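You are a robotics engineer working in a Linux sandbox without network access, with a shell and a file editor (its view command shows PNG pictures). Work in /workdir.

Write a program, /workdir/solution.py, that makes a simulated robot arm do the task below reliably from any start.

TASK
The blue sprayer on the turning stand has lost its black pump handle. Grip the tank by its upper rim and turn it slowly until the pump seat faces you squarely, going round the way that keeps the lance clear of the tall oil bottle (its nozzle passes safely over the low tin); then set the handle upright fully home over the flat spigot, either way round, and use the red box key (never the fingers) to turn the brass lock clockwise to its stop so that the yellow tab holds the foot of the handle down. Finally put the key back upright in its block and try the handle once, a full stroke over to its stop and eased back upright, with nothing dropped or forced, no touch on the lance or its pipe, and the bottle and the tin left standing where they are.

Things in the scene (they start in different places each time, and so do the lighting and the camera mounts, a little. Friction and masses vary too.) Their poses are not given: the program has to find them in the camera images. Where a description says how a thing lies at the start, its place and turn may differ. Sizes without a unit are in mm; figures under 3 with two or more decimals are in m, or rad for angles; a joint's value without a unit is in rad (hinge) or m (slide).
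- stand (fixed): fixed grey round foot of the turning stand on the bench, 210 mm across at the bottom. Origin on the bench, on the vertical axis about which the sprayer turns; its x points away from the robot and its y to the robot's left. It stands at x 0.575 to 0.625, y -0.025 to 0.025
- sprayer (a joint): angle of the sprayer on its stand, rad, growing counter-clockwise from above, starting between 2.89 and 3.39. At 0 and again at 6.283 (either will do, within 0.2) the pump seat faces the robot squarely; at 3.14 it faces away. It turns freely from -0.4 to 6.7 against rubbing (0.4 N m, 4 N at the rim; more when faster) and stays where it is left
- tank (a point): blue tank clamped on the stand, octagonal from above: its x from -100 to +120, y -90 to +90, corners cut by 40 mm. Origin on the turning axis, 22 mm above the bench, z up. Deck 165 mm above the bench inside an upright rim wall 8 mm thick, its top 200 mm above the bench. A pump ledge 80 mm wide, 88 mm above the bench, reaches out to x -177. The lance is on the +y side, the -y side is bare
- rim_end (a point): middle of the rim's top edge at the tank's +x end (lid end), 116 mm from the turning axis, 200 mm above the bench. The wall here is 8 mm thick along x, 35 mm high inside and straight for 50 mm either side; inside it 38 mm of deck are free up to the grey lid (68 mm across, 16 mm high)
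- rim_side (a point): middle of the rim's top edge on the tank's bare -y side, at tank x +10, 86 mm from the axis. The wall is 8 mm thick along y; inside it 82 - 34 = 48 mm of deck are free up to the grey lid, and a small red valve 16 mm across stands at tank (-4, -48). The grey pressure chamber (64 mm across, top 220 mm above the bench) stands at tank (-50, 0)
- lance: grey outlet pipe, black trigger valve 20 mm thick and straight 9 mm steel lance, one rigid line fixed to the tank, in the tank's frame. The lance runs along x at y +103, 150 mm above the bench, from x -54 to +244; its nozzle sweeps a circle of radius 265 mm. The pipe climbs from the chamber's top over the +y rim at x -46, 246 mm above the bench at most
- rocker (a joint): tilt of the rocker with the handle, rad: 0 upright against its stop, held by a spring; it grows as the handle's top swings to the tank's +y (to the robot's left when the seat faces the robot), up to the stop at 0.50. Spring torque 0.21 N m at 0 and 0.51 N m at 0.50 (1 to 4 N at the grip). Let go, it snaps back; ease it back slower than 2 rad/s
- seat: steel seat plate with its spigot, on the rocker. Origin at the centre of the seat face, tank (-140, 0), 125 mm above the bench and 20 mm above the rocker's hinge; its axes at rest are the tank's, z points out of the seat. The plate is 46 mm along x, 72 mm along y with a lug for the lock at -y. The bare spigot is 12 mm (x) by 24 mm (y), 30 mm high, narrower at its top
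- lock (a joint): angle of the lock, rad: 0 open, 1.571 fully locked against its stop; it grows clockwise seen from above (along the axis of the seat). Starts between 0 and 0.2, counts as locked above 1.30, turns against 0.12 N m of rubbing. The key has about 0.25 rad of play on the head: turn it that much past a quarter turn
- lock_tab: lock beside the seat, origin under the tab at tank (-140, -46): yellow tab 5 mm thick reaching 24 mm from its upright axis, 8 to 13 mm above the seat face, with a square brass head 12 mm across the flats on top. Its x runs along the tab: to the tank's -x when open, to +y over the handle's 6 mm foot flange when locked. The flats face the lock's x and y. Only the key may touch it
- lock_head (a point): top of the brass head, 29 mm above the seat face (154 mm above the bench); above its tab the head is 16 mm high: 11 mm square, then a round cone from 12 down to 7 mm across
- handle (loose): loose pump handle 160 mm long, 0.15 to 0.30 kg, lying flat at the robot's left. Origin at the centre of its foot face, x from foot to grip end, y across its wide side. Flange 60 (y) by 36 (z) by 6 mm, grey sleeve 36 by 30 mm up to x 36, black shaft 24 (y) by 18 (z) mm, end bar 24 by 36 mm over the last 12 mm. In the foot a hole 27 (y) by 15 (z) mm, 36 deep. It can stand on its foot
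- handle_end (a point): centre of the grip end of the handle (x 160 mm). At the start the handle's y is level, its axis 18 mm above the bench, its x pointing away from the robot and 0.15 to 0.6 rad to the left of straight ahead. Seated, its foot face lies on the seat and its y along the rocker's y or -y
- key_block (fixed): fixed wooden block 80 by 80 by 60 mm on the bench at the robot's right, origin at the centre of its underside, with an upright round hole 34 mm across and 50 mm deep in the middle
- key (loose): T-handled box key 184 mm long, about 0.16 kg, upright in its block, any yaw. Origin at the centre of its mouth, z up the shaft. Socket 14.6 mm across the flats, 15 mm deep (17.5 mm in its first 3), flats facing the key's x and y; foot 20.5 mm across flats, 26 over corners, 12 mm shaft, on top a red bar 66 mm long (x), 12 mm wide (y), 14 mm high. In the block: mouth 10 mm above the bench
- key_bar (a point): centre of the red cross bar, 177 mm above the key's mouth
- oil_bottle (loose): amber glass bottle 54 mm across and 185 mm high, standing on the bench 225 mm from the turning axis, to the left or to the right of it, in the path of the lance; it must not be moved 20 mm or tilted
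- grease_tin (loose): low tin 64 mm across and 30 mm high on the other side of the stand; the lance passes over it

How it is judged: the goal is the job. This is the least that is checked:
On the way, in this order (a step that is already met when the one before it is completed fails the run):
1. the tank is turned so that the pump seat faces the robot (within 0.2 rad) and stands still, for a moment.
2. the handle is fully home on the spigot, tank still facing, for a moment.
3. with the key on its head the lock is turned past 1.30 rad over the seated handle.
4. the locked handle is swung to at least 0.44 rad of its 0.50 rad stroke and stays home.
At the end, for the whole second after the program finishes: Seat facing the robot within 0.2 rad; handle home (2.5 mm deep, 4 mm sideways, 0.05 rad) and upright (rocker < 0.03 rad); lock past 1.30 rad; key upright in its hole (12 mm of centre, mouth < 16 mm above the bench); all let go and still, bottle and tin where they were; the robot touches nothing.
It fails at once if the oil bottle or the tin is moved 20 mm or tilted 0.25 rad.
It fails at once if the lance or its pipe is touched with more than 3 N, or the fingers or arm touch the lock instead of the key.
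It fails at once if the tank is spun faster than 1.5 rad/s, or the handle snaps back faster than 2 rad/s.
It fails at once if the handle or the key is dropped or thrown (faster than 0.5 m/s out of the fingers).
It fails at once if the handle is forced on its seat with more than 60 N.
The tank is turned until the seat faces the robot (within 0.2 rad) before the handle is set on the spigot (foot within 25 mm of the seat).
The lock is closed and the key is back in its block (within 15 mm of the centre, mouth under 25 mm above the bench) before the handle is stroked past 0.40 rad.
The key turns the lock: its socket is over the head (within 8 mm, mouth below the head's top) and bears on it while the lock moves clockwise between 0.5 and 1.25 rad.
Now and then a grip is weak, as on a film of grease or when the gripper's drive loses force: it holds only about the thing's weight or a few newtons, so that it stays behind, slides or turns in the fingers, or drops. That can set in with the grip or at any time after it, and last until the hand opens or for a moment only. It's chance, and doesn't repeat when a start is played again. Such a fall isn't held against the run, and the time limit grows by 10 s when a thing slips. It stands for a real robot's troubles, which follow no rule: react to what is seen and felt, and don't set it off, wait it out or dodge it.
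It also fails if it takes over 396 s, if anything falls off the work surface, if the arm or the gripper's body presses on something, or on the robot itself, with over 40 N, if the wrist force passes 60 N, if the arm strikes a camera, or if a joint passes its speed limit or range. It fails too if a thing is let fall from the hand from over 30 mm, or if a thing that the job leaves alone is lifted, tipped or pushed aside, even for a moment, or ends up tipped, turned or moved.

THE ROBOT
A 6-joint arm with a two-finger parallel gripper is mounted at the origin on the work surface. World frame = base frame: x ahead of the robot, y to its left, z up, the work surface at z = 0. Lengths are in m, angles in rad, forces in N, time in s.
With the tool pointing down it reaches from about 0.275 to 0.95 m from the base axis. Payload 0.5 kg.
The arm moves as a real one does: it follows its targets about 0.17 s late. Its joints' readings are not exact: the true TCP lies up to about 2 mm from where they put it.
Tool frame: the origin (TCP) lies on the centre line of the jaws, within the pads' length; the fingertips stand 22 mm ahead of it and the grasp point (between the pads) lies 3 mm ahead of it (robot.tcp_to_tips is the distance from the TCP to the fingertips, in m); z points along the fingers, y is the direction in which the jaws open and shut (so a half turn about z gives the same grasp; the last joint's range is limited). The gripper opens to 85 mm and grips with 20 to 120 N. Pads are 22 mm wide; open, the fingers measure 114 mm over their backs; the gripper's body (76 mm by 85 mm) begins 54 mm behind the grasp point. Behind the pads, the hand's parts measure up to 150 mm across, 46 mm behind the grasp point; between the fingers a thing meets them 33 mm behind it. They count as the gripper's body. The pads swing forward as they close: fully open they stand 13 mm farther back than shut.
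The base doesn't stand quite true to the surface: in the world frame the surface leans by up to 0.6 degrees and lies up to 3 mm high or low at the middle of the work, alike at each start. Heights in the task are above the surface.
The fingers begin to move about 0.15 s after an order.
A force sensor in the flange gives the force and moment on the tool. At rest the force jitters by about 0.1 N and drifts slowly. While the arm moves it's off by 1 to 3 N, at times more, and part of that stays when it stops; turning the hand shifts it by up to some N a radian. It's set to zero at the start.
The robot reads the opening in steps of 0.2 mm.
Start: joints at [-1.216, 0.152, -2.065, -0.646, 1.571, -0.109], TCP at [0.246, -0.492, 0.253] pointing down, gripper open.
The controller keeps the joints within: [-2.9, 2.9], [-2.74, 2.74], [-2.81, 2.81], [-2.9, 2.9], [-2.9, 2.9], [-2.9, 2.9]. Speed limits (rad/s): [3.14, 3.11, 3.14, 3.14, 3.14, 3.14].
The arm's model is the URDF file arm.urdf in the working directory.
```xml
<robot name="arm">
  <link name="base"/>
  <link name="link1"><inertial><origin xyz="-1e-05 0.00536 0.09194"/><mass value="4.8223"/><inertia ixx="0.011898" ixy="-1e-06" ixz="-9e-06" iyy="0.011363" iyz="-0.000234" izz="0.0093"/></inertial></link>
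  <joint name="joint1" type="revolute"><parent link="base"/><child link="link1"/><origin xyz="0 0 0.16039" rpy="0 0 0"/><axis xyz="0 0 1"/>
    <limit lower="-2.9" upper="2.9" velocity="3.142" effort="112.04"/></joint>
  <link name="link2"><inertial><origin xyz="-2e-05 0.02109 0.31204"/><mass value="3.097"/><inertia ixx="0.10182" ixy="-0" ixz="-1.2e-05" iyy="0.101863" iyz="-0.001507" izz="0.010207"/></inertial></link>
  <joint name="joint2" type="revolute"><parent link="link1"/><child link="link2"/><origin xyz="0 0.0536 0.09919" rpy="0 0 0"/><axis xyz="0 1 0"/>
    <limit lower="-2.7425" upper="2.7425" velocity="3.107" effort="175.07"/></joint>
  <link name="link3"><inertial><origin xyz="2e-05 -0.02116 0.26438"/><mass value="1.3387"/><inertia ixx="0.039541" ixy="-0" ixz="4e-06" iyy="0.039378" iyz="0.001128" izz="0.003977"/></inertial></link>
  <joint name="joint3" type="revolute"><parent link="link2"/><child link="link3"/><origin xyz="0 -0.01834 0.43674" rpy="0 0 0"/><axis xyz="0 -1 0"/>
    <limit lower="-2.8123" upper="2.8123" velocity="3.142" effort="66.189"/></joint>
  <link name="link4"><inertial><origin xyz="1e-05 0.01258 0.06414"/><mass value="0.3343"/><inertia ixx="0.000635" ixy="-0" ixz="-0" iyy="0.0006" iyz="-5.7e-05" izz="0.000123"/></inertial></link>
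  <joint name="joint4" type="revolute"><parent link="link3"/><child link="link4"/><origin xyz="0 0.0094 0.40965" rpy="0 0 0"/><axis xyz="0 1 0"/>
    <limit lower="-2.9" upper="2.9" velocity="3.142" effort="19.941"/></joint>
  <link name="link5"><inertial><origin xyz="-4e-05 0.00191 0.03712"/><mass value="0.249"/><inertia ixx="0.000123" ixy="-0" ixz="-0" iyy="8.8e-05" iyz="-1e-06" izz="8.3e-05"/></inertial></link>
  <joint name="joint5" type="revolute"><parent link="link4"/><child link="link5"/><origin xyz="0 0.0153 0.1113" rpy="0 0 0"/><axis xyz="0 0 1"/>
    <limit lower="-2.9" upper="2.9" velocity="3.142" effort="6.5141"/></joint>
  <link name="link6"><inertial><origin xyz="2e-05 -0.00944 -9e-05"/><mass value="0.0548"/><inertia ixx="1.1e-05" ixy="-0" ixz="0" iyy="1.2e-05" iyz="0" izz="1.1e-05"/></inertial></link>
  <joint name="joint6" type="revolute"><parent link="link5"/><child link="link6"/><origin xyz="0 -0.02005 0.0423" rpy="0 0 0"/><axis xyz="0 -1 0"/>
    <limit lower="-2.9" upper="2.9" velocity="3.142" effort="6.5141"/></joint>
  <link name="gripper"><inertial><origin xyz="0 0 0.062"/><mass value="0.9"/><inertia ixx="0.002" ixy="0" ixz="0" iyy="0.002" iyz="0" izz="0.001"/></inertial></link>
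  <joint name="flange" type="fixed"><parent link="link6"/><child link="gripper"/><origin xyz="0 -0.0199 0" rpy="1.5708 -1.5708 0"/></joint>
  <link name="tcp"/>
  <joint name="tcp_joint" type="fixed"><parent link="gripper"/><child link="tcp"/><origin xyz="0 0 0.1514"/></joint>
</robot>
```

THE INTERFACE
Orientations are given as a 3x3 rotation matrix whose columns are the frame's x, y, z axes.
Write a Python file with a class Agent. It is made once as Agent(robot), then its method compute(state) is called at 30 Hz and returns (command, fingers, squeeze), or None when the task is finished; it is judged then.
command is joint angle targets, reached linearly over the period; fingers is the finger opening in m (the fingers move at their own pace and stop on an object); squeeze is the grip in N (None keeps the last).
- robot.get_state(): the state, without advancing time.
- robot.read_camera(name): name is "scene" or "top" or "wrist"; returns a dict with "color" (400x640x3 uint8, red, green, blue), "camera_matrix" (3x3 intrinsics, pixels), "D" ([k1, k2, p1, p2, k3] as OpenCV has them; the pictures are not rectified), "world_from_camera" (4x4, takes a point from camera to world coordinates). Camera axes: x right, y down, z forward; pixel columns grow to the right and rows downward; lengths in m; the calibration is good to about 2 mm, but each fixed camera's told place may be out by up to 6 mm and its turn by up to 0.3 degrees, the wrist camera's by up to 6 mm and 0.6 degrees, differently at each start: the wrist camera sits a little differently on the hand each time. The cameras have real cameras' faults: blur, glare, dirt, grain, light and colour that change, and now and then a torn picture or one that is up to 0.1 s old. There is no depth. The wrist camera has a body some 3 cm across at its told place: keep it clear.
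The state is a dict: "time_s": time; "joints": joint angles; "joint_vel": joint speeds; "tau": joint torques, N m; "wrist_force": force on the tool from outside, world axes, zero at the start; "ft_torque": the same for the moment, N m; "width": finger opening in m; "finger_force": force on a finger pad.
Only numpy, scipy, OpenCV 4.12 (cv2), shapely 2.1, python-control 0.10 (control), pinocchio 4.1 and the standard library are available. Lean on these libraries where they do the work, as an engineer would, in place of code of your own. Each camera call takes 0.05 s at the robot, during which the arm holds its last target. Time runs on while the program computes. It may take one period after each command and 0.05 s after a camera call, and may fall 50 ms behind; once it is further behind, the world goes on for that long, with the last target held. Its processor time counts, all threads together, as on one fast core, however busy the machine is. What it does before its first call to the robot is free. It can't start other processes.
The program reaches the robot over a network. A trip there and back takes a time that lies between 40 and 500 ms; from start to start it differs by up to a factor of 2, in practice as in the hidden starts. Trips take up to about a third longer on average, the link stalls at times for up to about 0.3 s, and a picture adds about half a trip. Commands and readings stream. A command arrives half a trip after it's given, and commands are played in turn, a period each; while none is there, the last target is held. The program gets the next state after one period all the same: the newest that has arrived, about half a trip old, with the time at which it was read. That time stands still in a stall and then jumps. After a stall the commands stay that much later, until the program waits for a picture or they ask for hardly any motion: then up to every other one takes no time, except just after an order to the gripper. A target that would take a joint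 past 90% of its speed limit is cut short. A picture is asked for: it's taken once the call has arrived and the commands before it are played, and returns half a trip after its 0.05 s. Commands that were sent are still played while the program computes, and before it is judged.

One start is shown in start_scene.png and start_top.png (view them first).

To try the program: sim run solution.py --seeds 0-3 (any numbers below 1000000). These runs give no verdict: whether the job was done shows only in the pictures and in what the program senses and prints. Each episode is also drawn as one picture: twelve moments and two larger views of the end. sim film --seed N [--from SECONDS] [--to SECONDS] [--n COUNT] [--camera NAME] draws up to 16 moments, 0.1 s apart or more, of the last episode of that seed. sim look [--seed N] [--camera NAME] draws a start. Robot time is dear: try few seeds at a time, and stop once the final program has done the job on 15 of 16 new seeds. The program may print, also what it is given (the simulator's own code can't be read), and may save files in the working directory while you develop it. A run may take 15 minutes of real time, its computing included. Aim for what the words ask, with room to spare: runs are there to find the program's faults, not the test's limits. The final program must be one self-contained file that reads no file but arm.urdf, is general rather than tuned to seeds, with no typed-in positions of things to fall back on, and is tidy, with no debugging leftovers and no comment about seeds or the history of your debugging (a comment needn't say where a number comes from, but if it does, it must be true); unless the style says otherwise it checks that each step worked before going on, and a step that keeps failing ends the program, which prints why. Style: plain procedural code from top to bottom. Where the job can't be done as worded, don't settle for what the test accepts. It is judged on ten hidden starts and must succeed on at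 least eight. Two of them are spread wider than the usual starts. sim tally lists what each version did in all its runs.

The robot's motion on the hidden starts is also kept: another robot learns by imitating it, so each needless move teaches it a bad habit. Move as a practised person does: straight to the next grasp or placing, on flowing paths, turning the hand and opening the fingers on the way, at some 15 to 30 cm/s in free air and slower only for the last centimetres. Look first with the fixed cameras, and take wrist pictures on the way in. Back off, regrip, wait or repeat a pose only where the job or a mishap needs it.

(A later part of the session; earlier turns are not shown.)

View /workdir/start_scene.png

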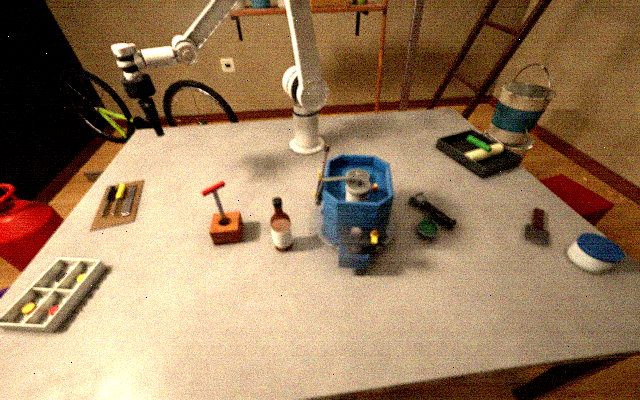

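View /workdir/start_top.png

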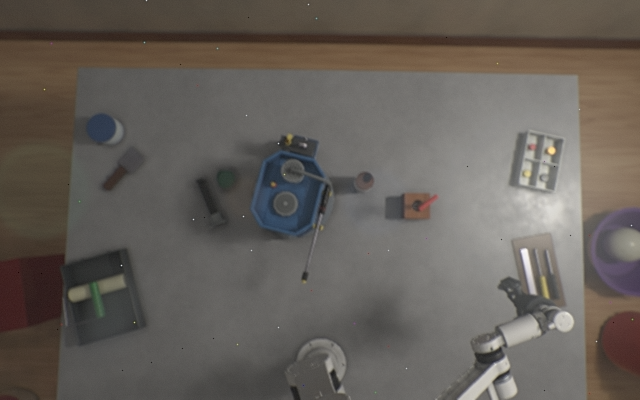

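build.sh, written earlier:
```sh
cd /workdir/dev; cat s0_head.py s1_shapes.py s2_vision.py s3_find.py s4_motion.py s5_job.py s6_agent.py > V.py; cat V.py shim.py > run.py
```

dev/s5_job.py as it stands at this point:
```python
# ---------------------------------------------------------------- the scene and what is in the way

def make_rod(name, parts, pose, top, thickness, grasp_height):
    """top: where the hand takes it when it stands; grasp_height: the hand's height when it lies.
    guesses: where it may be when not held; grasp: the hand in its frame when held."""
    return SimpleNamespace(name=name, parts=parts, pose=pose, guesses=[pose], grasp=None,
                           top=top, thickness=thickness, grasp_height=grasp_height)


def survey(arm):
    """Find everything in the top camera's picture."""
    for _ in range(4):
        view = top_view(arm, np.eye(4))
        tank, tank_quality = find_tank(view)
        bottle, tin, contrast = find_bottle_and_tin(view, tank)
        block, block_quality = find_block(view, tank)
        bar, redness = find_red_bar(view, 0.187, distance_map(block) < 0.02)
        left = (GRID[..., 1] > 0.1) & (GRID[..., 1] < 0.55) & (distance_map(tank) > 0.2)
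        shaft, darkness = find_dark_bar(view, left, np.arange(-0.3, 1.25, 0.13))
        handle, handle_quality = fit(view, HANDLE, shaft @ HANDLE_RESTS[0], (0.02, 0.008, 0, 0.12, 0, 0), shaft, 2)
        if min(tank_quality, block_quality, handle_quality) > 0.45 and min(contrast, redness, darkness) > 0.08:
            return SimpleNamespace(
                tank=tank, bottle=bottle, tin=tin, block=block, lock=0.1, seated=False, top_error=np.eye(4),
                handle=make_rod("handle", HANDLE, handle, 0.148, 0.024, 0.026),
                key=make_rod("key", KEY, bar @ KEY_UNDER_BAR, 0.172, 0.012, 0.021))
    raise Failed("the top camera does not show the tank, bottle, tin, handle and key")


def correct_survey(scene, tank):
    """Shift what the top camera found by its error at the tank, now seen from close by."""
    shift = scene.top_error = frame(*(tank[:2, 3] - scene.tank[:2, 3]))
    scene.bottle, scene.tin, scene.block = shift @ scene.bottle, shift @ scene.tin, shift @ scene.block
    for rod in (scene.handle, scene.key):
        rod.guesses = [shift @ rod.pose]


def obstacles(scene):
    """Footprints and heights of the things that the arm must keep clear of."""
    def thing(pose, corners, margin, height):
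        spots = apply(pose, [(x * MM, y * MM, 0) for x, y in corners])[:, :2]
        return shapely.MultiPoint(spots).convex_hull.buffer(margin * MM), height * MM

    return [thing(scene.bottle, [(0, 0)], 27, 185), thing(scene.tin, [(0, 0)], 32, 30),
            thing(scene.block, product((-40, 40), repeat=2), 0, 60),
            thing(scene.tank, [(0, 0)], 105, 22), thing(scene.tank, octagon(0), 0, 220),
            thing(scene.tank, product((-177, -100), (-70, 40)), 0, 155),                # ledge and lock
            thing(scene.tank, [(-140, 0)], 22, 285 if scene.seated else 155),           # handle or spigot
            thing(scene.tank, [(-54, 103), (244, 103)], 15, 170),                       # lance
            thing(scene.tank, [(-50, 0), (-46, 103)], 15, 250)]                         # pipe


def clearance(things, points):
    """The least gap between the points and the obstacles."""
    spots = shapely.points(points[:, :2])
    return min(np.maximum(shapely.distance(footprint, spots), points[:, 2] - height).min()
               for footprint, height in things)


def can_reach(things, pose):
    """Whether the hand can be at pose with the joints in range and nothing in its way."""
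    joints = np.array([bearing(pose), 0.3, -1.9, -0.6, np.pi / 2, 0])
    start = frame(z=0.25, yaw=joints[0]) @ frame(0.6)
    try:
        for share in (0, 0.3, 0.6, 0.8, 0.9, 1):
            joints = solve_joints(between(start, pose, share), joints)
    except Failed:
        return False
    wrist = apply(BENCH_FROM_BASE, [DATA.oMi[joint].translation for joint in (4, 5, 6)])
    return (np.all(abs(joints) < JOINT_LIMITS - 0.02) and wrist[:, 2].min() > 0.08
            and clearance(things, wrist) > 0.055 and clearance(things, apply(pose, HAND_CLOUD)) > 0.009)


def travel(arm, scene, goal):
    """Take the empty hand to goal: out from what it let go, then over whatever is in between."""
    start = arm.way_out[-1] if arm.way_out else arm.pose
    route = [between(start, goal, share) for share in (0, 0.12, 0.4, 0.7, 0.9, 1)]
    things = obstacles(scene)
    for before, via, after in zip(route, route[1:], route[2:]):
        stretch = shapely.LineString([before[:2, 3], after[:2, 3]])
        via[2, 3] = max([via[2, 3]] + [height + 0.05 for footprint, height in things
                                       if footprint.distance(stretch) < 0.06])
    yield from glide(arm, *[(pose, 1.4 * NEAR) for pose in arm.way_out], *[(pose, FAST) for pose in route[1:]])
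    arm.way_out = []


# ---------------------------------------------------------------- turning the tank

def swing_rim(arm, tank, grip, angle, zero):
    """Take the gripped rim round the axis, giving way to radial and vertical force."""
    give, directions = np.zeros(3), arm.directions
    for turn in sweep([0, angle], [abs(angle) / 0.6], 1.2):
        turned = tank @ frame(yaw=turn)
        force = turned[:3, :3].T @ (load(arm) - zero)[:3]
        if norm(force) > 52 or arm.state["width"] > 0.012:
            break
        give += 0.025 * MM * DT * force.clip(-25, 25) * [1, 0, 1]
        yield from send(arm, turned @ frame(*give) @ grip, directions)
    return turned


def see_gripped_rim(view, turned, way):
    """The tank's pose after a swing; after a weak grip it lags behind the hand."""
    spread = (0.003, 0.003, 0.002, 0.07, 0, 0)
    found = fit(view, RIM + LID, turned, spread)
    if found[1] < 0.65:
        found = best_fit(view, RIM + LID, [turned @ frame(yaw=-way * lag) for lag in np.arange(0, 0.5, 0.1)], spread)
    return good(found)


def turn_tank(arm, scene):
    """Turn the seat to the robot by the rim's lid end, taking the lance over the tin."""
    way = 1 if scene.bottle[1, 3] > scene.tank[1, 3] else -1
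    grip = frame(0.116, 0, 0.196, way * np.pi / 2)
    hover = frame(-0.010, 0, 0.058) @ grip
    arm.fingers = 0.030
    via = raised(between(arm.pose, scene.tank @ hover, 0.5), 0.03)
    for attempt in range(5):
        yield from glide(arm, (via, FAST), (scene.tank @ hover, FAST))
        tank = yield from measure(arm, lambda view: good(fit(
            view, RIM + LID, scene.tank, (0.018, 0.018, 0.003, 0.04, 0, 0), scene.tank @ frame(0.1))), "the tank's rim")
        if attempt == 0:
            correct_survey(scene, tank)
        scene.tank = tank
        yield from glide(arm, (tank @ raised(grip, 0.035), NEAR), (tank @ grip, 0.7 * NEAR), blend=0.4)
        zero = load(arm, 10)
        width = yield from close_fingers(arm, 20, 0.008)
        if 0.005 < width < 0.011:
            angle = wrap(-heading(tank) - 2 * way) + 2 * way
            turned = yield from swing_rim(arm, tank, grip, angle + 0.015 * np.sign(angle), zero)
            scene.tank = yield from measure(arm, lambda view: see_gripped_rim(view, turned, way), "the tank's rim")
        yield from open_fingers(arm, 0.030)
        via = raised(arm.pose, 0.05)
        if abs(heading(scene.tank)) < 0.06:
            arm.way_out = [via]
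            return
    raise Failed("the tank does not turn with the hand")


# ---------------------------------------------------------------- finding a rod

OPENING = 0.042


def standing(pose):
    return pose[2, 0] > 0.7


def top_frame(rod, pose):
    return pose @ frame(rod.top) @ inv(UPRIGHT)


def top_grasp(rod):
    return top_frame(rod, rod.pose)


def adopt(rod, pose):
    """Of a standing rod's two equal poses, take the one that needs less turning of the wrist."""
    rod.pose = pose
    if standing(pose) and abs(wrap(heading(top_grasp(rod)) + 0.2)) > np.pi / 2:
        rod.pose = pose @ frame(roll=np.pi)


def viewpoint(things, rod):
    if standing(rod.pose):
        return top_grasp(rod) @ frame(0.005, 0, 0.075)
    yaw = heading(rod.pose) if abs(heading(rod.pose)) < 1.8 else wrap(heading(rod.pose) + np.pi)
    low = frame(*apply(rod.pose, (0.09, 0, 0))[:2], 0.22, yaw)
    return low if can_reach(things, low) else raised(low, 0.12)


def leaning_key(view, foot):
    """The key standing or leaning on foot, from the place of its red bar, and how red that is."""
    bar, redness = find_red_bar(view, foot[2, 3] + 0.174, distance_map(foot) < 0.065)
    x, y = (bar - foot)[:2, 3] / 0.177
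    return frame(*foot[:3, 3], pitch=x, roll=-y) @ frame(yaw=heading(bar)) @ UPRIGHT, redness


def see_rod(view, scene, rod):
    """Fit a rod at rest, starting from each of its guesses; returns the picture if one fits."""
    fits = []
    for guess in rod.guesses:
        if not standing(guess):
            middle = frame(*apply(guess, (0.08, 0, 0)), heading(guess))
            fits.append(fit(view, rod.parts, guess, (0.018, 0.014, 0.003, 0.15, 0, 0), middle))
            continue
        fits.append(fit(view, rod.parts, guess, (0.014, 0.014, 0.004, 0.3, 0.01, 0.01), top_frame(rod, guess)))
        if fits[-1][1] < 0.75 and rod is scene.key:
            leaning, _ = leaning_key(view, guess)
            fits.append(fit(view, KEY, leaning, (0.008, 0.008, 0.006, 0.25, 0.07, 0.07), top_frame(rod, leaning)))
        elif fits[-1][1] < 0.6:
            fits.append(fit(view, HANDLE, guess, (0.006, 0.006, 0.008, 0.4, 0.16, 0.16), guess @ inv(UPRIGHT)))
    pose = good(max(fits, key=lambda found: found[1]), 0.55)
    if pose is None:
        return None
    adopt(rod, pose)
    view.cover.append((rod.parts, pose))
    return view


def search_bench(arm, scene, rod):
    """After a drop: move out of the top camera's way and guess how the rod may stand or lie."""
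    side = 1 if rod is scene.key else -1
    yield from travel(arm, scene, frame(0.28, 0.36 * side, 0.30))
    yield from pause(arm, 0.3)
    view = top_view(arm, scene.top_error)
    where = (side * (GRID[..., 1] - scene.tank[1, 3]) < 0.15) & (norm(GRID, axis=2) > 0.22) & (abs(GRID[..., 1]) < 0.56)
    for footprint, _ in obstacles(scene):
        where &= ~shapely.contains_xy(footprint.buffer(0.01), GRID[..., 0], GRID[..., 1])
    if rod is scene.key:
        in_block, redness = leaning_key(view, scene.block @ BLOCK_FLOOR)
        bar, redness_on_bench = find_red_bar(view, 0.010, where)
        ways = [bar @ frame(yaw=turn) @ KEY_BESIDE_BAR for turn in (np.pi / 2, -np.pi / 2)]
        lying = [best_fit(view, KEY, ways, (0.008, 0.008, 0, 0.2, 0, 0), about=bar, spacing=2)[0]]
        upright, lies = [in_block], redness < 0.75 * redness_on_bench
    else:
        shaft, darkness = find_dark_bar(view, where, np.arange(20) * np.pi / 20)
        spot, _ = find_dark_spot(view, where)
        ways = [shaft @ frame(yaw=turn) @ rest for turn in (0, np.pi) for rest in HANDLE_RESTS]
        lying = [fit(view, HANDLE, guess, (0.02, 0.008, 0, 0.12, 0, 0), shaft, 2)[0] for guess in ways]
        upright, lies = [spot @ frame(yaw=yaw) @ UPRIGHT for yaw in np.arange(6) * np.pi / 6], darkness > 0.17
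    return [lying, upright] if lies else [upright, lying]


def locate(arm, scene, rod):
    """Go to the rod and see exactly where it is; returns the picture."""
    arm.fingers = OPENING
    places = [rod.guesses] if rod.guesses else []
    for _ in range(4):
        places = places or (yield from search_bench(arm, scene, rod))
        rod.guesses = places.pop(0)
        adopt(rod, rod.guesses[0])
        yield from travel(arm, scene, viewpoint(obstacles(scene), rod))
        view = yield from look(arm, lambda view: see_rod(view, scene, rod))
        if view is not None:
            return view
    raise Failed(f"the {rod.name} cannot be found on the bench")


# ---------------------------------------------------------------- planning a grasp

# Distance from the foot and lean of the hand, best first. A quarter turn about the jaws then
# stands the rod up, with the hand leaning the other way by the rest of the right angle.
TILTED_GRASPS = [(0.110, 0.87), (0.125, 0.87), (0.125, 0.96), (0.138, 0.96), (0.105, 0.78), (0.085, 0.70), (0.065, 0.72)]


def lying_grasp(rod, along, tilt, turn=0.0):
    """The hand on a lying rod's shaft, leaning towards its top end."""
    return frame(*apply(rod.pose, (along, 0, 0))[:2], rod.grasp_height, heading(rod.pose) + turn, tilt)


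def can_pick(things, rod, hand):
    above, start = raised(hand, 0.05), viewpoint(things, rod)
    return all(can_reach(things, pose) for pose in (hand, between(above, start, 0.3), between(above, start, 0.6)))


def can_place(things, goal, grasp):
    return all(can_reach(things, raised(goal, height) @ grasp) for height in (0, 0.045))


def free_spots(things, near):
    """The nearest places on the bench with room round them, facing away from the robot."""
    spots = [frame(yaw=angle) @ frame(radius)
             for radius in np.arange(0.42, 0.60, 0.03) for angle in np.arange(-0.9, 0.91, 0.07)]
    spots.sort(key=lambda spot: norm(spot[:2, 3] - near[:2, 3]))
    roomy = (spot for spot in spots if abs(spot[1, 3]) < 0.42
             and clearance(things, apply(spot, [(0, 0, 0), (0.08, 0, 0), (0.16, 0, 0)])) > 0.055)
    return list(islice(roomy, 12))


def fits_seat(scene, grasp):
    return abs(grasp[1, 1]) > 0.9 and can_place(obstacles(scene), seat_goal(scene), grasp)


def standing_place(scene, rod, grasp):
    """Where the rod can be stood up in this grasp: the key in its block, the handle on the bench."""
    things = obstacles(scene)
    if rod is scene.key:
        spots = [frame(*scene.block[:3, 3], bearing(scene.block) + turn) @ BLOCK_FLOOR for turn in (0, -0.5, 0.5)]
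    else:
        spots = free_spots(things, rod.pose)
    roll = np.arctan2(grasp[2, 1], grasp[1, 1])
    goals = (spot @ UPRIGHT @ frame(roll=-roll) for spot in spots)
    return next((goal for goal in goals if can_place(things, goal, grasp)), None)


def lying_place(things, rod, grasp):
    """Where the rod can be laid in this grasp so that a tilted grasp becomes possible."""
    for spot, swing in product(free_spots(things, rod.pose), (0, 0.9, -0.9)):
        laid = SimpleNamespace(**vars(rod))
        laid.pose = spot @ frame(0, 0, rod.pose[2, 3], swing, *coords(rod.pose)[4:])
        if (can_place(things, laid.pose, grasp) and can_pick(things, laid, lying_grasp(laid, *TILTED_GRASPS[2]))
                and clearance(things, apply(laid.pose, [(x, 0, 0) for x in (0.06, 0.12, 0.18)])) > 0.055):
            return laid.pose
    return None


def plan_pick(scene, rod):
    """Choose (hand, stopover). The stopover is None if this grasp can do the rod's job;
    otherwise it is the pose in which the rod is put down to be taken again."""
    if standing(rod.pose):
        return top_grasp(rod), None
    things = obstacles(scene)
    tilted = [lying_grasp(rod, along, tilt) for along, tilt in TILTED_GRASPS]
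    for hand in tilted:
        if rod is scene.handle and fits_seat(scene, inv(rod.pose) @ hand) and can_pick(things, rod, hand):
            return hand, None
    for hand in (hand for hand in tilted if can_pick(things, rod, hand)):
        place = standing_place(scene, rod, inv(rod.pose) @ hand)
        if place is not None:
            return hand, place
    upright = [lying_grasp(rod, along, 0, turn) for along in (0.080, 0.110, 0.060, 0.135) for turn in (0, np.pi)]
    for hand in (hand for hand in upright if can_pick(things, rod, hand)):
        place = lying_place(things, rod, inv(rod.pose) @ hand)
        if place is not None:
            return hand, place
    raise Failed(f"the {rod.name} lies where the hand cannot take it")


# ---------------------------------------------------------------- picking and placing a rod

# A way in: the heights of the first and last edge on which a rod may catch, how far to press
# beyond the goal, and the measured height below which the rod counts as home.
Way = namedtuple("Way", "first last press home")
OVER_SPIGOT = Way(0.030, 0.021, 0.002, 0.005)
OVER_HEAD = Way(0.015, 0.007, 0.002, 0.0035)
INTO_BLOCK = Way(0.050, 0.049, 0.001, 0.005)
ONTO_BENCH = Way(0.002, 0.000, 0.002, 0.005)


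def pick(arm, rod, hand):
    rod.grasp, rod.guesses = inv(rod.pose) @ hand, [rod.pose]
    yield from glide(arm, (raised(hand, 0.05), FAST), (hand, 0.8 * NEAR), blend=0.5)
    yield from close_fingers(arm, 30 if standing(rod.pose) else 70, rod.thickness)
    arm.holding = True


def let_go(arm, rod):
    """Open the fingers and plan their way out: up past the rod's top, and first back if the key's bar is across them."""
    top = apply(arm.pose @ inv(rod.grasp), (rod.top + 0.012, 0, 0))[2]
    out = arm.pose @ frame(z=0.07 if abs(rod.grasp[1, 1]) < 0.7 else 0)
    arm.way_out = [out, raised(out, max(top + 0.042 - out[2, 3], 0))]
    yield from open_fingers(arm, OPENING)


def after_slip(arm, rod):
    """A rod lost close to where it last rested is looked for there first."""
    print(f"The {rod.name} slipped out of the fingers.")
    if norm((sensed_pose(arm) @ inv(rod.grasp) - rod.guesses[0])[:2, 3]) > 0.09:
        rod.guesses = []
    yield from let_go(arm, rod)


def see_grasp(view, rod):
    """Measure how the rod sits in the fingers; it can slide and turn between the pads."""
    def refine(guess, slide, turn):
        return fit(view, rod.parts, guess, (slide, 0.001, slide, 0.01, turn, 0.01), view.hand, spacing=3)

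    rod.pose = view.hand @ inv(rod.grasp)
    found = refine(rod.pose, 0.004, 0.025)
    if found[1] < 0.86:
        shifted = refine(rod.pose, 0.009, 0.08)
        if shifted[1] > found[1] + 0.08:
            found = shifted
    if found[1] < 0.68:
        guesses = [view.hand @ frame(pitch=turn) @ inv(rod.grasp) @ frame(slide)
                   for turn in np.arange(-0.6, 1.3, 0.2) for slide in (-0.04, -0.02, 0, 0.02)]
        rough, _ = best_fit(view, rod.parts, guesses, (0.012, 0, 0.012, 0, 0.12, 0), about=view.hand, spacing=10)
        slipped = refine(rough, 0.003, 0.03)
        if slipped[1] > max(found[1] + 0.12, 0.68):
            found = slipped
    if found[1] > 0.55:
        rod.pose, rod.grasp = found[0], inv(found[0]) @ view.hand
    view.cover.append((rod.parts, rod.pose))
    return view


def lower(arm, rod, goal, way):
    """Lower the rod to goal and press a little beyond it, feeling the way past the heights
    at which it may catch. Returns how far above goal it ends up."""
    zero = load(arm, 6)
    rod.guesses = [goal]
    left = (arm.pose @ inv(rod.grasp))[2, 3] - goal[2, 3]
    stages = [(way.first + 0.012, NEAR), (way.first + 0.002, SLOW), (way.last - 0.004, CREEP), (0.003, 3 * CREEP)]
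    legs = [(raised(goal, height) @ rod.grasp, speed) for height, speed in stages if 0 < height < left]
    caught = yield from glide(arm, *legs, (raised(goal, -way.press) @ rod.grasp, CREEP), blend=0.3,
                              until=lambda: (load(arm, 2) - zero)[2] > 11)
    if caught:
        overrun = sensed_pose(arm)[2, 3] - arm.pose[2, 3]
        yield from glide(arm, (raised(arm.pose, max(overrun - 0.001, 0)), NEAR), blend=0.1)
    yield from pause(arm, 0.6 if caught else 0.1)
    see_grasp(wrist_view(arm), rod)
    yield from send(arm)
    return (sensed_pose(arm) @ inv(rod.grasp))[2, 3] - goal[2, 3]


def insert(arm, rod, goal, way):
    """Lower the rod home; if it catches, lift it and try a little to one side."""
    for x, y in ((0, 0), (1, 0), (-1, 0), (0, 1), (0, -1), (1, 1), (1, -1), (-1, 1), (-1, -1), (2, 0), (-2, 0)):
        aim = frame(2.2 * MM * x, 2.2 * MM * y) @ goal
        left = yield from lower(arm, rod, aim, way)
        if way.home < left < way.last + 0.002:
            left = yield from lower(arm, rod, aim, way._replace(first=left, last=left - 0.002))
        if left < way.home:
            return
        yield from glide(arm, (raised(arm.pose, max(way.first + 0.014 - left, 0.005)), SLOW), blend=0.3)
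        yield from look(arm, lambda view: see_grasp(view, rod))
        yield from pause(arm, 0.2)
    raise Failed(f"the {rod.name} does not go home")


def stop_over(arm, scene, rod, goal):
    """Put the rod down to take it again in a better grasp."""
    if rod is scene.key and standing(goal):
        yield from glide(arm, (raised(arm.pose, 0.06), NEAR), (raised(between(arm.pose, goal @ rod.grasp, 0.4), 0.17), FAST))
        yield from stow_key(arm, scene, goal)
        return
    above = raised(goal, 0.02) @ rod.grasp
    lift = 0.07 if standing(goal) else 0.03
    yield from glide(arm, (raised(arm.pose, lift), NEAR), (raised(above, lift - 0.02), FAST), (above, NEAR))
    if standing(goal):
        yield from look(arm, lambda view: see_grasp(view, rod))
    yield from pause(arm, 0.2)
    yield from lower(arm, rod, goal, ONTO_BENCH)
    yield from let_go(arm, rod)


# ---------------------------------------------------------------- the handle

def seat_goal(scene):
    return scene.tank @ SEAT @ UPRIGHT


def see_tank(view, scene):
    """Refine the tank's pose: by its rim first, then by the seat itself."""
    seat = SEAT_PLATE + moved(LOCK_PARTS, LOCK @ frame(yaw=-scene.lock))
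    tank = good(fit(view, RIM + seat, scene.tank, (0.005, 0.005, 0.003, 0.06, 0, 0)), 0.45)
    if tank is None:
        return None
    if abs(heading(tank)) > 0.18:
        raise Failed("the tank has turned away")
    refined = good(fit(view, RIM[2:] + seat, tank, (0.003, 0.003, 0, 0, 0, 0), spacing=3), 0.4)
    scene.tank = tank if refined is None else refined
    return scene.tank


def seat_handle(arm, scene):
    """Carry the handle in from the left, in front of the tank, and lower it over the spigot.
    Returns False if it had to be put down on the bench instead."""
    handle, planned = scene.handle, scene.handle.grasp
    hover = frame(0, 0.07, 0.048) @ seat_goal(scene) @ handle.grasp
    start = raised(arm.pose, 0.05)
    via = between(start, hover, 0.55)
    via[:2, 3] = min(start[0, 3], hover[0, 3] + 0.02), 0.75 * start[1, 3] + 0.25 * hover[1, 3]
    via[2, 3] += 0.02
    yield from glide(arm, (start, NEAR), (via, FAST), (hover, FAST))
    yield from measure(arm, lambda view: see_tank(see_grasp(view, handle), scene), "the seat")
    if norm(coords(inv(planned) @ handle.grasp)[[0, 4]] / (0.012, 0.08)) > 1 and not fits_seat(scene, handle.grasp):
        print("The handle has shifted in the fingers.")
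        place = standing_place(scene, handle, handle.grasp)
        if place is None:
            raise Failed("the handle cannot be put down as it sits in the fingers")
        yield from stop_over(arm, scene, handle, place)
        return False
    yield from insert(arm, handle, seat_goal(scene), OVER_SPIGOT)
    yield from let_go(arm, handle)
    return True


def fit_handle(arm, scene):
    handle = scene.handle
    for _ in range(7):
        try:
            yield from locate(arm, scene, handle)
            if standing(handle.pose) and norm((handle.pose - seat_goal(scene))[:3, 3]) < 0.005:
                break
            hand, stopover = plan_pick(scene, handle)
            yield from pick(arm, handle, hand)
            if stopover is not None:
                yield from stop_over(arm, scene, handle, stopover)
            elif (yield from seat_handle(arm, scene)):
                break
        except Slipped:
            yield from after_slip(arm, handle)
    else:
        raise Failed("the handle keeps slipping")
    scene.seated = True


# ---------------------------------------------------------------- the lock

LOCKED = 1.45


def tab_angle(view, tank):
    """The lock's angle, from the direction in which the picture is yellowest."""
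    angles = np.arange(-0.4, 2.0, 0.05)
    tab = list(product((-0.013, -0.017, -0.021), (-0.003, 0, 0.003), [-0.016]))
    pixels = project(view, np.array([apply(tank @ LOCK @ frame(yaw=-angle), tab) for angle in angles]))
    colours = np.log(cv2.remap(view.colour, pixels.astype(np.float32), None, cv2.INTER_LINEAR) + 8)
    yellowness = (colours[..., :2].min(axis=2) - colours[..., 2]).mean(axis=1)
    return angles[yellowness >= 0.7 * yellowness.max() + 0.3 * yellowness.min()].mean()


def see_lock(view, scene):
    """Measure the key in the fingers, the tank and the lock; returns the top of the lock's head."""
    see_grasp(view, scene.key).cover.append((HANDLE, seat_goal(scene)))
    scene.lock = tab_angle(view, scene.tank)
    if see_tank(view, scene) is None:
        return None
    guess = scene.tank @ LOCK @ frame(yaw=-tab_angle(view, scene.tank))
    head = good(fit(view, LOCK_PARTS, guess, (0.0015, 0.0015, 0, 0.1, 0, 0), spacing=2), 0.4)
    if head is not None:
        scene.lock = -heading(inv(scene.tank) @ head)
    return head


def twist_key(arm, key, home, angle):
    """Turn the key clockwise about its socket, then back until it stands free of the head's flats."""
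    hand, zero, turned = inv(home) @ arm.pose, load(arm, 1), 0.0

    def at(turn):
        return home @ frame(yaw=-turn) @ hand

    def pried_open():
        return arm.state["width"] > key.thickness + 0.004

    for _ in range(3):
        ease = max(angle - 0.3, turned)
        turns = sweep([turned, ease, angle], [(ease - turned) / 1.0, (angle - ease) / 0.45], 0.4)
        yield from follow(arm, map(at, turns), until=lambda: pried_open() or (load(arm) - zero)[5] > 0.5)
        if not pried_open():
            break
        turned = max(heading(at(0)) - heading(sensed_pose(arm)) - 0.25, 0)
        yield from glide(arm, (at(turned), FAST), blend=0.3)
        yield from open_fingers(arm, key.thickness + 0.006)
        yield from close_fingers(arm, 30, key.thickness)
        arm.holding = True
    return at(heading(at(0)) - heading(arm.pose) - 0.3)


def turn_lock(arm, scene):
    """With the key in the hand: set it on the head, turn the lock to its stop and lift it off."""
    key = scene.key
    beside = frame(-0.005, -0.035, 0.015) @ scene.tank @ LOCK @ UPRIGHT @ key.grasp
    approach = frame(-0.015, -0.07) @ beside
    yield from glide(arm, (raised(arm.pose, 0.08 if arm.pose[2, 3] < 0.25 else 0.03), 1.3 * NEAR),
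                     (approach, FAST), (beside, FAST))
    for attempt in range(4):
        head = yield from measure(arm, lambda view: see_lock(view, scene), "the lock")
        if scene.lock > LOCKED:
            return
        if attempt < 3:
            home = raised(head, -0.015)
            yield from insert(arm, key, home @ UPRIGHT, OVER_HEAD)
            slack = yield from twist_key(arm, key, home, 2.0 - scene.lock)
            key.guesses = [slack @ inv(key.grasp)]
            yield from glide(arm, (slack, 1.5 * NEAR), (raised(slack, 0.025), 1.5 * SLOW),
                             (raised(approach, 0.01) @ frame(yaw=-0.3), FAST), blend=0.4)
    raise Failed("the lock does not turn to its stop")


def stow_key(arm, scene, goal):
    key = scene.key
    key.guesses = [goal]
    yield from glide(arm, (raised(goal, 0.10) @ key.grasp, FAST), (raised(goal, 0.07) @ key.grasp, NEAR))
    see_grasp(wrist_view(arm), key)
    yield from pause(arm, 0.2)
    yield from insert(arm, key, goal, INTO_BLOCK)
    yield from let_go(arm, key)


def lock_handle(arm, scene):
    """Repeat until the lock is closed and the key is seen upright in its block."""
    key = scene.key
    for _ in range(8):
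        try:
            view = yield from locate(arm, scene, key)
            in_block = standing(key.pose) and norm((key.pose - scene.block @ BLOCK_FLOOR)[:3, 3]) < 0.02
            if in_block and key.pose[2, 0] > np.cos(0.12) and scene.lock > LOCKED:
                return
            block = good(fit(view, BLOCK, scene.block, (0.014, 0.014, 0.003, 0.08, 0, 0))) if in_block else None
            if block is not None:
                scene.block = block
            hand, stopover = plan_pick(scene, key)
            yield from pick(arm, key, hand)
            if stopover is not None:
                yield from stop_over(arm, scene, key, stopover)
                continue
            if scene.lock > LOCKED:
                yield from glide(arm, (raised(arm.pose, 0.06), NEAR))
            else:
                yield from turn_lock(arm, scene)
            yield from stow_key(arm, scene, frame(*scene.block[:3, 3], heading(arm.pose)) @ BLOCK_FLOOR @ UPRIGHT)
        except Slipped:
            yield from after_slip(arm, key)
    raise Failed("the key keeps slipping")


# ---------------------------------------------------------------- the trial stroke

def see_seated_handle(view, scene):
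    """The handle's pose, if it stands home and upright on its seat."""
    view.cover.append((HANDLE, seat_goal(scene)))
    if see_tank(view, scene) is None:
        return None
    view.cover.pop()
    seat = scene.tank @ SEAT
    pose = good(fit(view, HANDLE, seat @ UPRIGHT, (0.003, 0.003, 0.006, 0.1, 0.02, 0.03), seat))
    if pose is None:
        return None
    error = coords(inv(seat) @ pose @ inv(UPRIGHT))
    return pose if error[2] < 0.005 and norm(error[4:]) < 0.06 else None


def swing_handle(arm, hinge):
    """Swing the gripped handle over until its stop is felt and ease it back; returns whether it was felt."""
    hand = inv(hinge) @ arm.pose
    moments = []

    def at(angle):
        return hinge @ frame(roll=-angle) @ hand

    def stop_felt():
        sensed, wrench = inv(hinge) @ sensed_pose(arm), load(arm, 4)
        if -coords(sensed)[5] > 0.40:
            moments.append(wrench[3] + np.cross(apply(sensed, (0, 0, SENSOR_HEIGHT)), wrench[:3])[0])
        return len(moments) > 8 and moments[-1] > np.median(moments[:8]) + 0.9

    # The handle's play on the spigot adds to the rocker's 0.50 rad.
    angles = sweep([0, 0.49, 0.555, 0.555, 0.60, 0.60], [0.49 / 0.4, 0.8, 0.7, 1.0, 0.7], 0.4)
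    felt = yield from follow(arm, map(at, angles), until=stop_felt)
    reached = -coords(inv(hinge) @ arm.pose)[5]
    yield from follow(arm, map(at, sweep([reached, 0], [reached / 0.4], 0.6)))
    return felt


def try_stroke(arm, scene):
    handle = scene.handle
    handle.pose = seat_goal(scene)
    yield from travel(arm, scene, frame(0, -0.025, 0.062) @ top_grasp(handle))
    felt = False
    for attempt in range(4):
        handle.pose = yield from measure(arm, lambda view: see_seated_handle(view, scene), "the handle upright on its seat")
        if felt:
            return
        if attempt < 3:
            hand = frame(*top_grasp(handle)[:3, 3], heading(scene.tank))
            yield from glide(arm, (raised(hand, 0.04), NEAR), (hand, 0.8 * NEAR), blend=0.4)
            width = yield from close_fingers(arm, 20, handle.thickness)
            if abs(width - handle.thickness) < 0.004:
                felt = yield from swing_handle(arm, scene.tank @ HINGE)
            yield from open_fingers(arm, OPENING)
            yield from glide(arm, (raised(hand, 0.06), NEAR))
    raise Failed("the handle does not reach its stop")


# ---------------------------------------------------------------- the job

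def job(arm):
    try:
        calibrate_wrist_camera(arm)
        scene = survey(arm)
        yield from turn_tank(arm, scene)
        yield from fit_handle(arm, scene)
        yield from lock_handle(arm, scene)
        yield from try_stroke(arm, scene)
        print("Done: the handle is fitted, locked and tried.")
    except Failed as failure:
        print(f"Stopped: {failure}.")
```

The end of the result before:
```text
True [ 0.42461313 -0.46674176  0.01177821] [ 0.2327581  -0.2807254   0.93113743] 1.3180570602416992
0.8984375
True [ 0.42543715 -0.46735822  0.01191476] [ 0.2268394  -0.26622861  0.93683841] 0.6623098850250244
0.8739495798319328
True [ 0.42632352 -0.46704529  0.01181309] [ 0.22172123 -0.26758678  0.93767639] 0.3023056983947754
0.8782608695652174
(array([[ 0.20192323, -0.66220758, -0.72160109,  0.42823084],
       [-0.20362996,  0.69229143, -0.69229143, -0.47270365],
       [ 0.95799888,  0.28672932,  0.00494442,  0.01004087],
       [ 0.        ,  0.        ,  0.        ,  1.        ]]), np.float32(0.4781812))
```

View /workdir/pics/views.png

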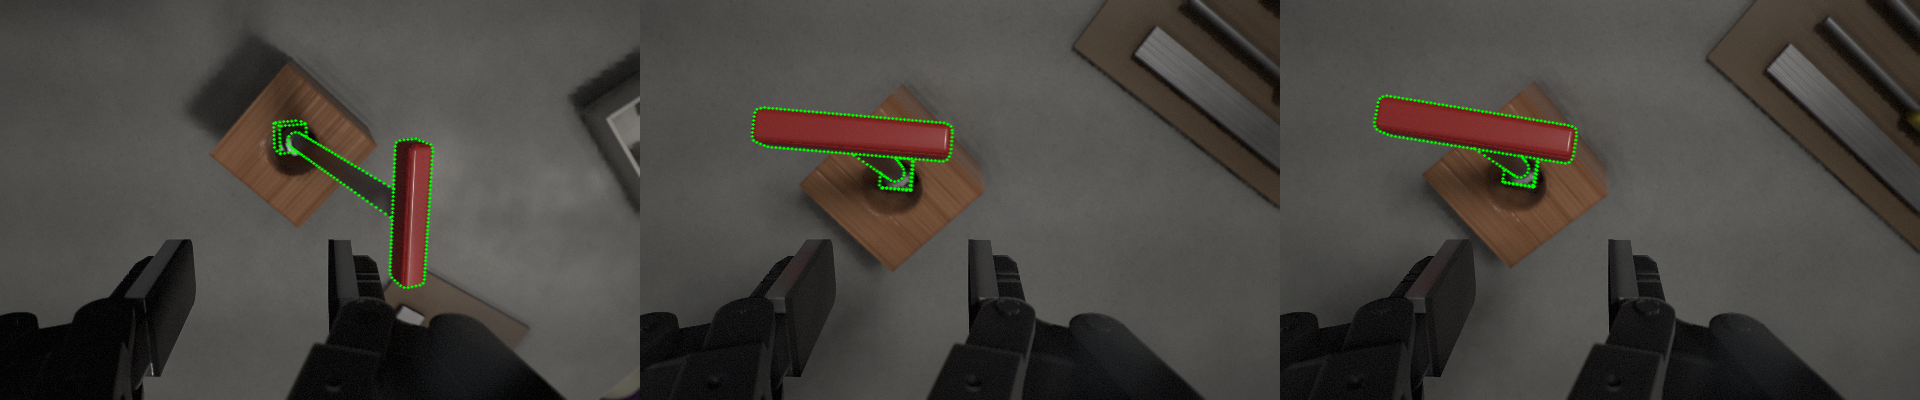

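```bash
cd /workdir/dev; python - <<'E'
s=open('s5_job.py').read()
def rep(a,b):
    global s
    assert s.count(a)==1,a
    s=s.replace(a,b)
rep('foot[2, 3] + 0.174, distance_map(foot) < 0.065','foot[2, 3] + 0.172, distance_map(foot) < 0.075')
rep('''    yield from glide(arm, (raised(hand, 0.05), FAST), (hand, 0.8 * NEAR), blend=0.5)
''','''    above = hand @ frame(z=0.05) if standing(rod.pose) else raised(hand, 0.05)
    yield from glide(arm, (above, FAST), (hand, 0.8 * NEAR), blend=0.5)
''')
open('s5_job.py','w').write(s)
E
sh build.sh
cat > mk.sh <<'E'
(cat run.py; echo "FAULTS = $2"; cat inject.py; echo "$3") > inj_$1.py
E
sh mk.sh a "{('handle',1):('pick',1.2,0.6,.008),('key',1):('twisted',0,1.4,.006)}"
sh mk.sh b "{('rim',1):('',2.5,1.0,.003),('key',1):('pick',1.6,0.5,.006)}" "
_fs = fits_seat
def fits_seat(scene, grasp): return _fs(scene, grasp) and _picks.get('handle', 0) > 0"
sh mk.sh c "{('handle',1):('pick',2.0,0.6,.008),('key',1):('pick',0.45,0.8,.008)}"
cd ..; (sim run dev/inj_a.py --seeds 20 > /tmp/a.txt 2>&1 &  sim run dev/inj_b.py --seeds 22 > /tmp/b.txt 2>&1 & sim run dev/inj_c.py --seeds 23 > /tmp/c.txt 2>&1; wait); cat /tmp/[abc].txt
```

```text
seed 20: ran (53.8 s, 4.65 s of it while the program computed)
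  peaks (forces smoothed over 0.04 s; joint_speed as a share of its limit): {'wrist_N': 12.78, 'joint_speed': 0.48}
  printed:
    LOG /workdir/data/r_1799219402_20185.pkl
     13.9 turned [0.58 0.03 0.  ] 0.76
     18.0 see handle True 0.84 [0.32 0.37 0.02] [0.91 0.41 0.  ]
     18.0 plan handle q 0.84 [0.32 0.37 0.02] [0.11 0.87] None
     21.1 picked handle 1 23.9
     22.2 INJECT {'trigger': 'pick', 'delay': 1.2, 'hold': 0.6, 'gap': 0.032, 'tick': 36} [0.42 0.35 0.18]
    The handle slipped out of the fingers.
     27.1 search 4 [ 0.7  -0.07  0.02] [0.14 0.99 0.  ]
     31.4 see handle False 0.4 [ 0.7  -0.07  0.02] [0.14 0.99 0.  ]
     32.0 see handle False 0.42 [ 0.7  -0.07  0.02] [0.14 0.99 0.  ]
     32.7 see handle False 0.44 [ 0.7  -0.07  0.02] [0.14 0.99 0.  ]
     35.6 see handle False 0.31 [0.5 0.3 0. ] [0. 0. 1.]
     36.5 see handle False 0.31 [0.5 0.3 0. ] [0. 0. 1.]
     37.3 see handle False 0.28 [0.5 0.3 0. ] [0. 0. 1.]
     41.8 search 4 [0.54 0.14 0.02] [0.98 0.18 0.  ]
     46.3 see handle False 0.42 [0.54 0.14 0.02] [0.98 0.18 0.  ]
     47.0 see handle False 0.39 [0.54 0.14 0.02] [0.98 0.18 0.  ]
     47.5 see handle False 0.35 [0.54 0.14 0.02] [0.98 0.18 0.  ]
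     49.9 see handle False 0.27 [0.5 0.3 0. ] [0. 0. 1.]
     50.7 see handle False 0.26 [0.5 0.3 0. ] [0. 0. 1.]
     51.5 see handle False 0.27 [0.5 0.3 0. ] [0. 0. 1.]
    Stopped: the handle cannot be found on the bench.
seed 20 drawn, picture: /workdir/pics/film_50_20.png
1 run
seed 22: ran (75.41 s, 3.87 s of it while the program computed)
  peaks (forces smoothed over 0.04 s; joint_speed as a share of its limit): {'wrist_N': 37.26, 'joint_speed': 0.81}
  printed:
    LOG /workdir/data/r_1799219402_20181.pkl
     11.6 INJECT {'trigger': '', 'delay': 2.5, 'hold': 1.0, 'gap': 0.011, 'tick': 75} [0.52 0.11 0.2 ]
     11.7 INJECT {'trigger': '', 'delay': 2.5, 'hold': 1.0, 'gap': 0.011, 'tick': 76} [0.52 0.11 0.2 ]
     16.1 turned [0.58 0.01 0.15] 0.35
     23.3 turned [ 0.58  0.01 -0.01] 0.73
     27.4 see handle True 0.83 [0.4  0.39 0.02] [0.99 0.14 0.  ]
     27.4 plan handle q 0.83 [0.4  0.39 0.02] [0.11 0.87] [0.41 0.4  0.  ]
     31.1 picked handle 1 23.9
     37.5 lower handle 2.29 [-2.4 -1.7 17.1]
     39.6 see handle True 0.72 [0.41 0.4  0.  ] [ 0.   -0.01  1.  ]
     39.6 plan handle q 0.72 [0.41 0.4  0.  ] [0.15 1.57] None
     43.0 picked handle 2 23.9
     52.0 lower handle 4.1 [-8.4  0.5 22.7]
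     55.0 see key True 0.9 [ 0.45 -0.35  0.01] [-0. -0.  1.]
     55.0 plan key q 0.95 [ 0.45 -0.35  0.01] [0.17 1.57] None
     58.1 picked key 1 12.
     59.6 INJECT {'trigger': 'pick', 'delay': 1.6, 'hold': 0.5, 'gap': 0.018000000000000002, 'tick': 48} [ 0.42 -0.16  0.33]
     59.6 INJECT {'trigger': 'pick', 'delay': 1.6, 'hold': 0.5, 'gap': 0.018000000000000002, 'tick': 49} [ 0.42 -0.16  0.33]
     60.7 grasp key [ 0.  0.  0.  0. -0.  0.] 0.47
     60.7 lock 0.05 0.79 tank -0.02
    The key slipped out of the fingers.
     63.6 see key False 0.44 [ 0.44 -0.03  0.14] [ 0. -0.  1.]
     64.7 see key False 0.42 [ 0.44 -0.03  0.14] [ 0. -0.  1.]
     65.7 see key False 0.42 [ 0.44 -0.03  0.14] [ 0. -0.  1.]
     69.3 search 1 [ 0.36 -0.16  0.01] [-0.15  0.99 -0.02]
     73.0 see key True 0.82 [ 0.38 -0.16  0.01] [-0.19  0.98 -0.02]
    Stopped: the key lies where the hand cannot take it.
seed 22 drawn, picture: /workdir/pics/film_51_22.png
1 run
seed 23: ran (124.37 s, 5.03 s of it while the program computed)
  peaks (forces smoothed over 0.04 s; joint_speed as a share of its limit): {'wrist_N': 20.86, 'joint_speed': 0.63}
  printed:
    LOG /workdir/data/r_1799219402_20186.pkl
     14.6 turned [ 0.58 -0.09 -0.03] 0.69
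     18.7 see handle True 0.87 [0.45 0.32 0.02] [0.86 0.51 0.  ]
     18.7 plan handle q 0.87 [0.45 0.32 0.02] [0.11 0.87] None
     22.1 picked handle 1 23.9
     24.0 INJECT {'trigger': 'pick', 'delay': 2.0, 'hold': 0.6, 'gap': 0.032, 'tick': 60} [0.45 0.13 0.25]
     24.1 INJECT {'trigger': 'pick', 'delay': 2.0, 'hold': 0.6, 'gap': 0.032, 'tick': 61} [0.45 0.13 0.25]
     25.3 grasp handle [ 0.  0. -0.  0.  0.  0.] 0.65
    The handle slipped out of the fingers.
     28.9 see handle True 0.61 [ 0.45 -0.09  0.12] [ 0.22 -0.04  0.98]
     28.9 plan handle q 0.61 [ 0.45 -0.09  0.12] [0.15 1.57] None
     32.1 picked handle 2 0.
    The handle slipped out of the fingers.
     33.8 see handle False 0.31 [ 0.45 -0.09  0.12] [ 0.22 -0.04  0.98]
     34.5 see handle False 0.38 [ 0.45 -0.09  0.12] [ 0.22 -0.04  0.98]
     35.2 see handle False 0.4 [ 0.45 -0.09  0.12] [ 0.22 -0.04  0.98]
     38.2 search 4 [ 0.72 -0.17  0.02] [0.14 0.99 0.  ]
     42.5 see handle False 0.33 [ 0.72 -0.17  0.02] [0.14 0.99 0.  ]
     43.3 see handle False 0.37 [ 0.72 -0.17  0.02] [0.14 0.99 0.  ]
     44.1 see handle False 0.38 [ 0.72 -0.17  0.02] [0.14 0.99 0.  ]
     47.4 see handle True 0.84 [ 0.42  0.11 -0.  ] [-0.   -0.01  1.  ]
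     47.4 plan handle q 0.84 [ 0.42  0.11 -0.  ] [0.15 1.57] None
     50.4 picked handle 3 23.9
     58.3 lower handle 2.68 [-5.4  2.  18.7]
     61.0 see key True 0.86 [ 0.43 -0.39  0.01] [-0.  0.  1.]
     61.0 plan key q 0.92 [ 0.43 -0.39  0.01] [0.17 1.57] None
     63.9 picked key 1 12.
     64.4 INJECT {'trigger': 'pick', 'delay': 0.45, 'hold': 0.8, 'gap': 0.02, 'tick': 14} [ 0.43 -0.39  0.21]
    The key slipped out of the fingers.
     69.6 search 1 [ 0.43 -0.39  0.01] [-0.    0.07  1.  ]
     74.3 see key True 0.8 [ 0.43 -0.4   0.01] [0.01 0.06 1.  ]
     74.3 plan key q 0.85 [ 0.43 -0.4   0.01] [0.17 1.57] None
     77.1 picked key 2 11.8
     79.7 lock 0.08 0.81 tank -0.03
     83.9 lower key 15.3 [ 0.9  0.4 16.8]
     88.6 lower key 14.9 [-0.5  0.7 15.4]
     94.1 lower key 0.56 [-1.6  1.  12.9]
     99.1 lock 1.6 0.83 tank -0.03
    106.9 lower key 0.59 [-2.7  2.   9.8]
    108.5 see key True 0.84 [ 0.43 -0.39  0.01] [ 0. -0.  1.]
    120.5 stroke True
    Done: the handle is fitted, locked and tried.
seed 23 drawn, picture: /workdir/pics/film_52_23.png
1 run
```

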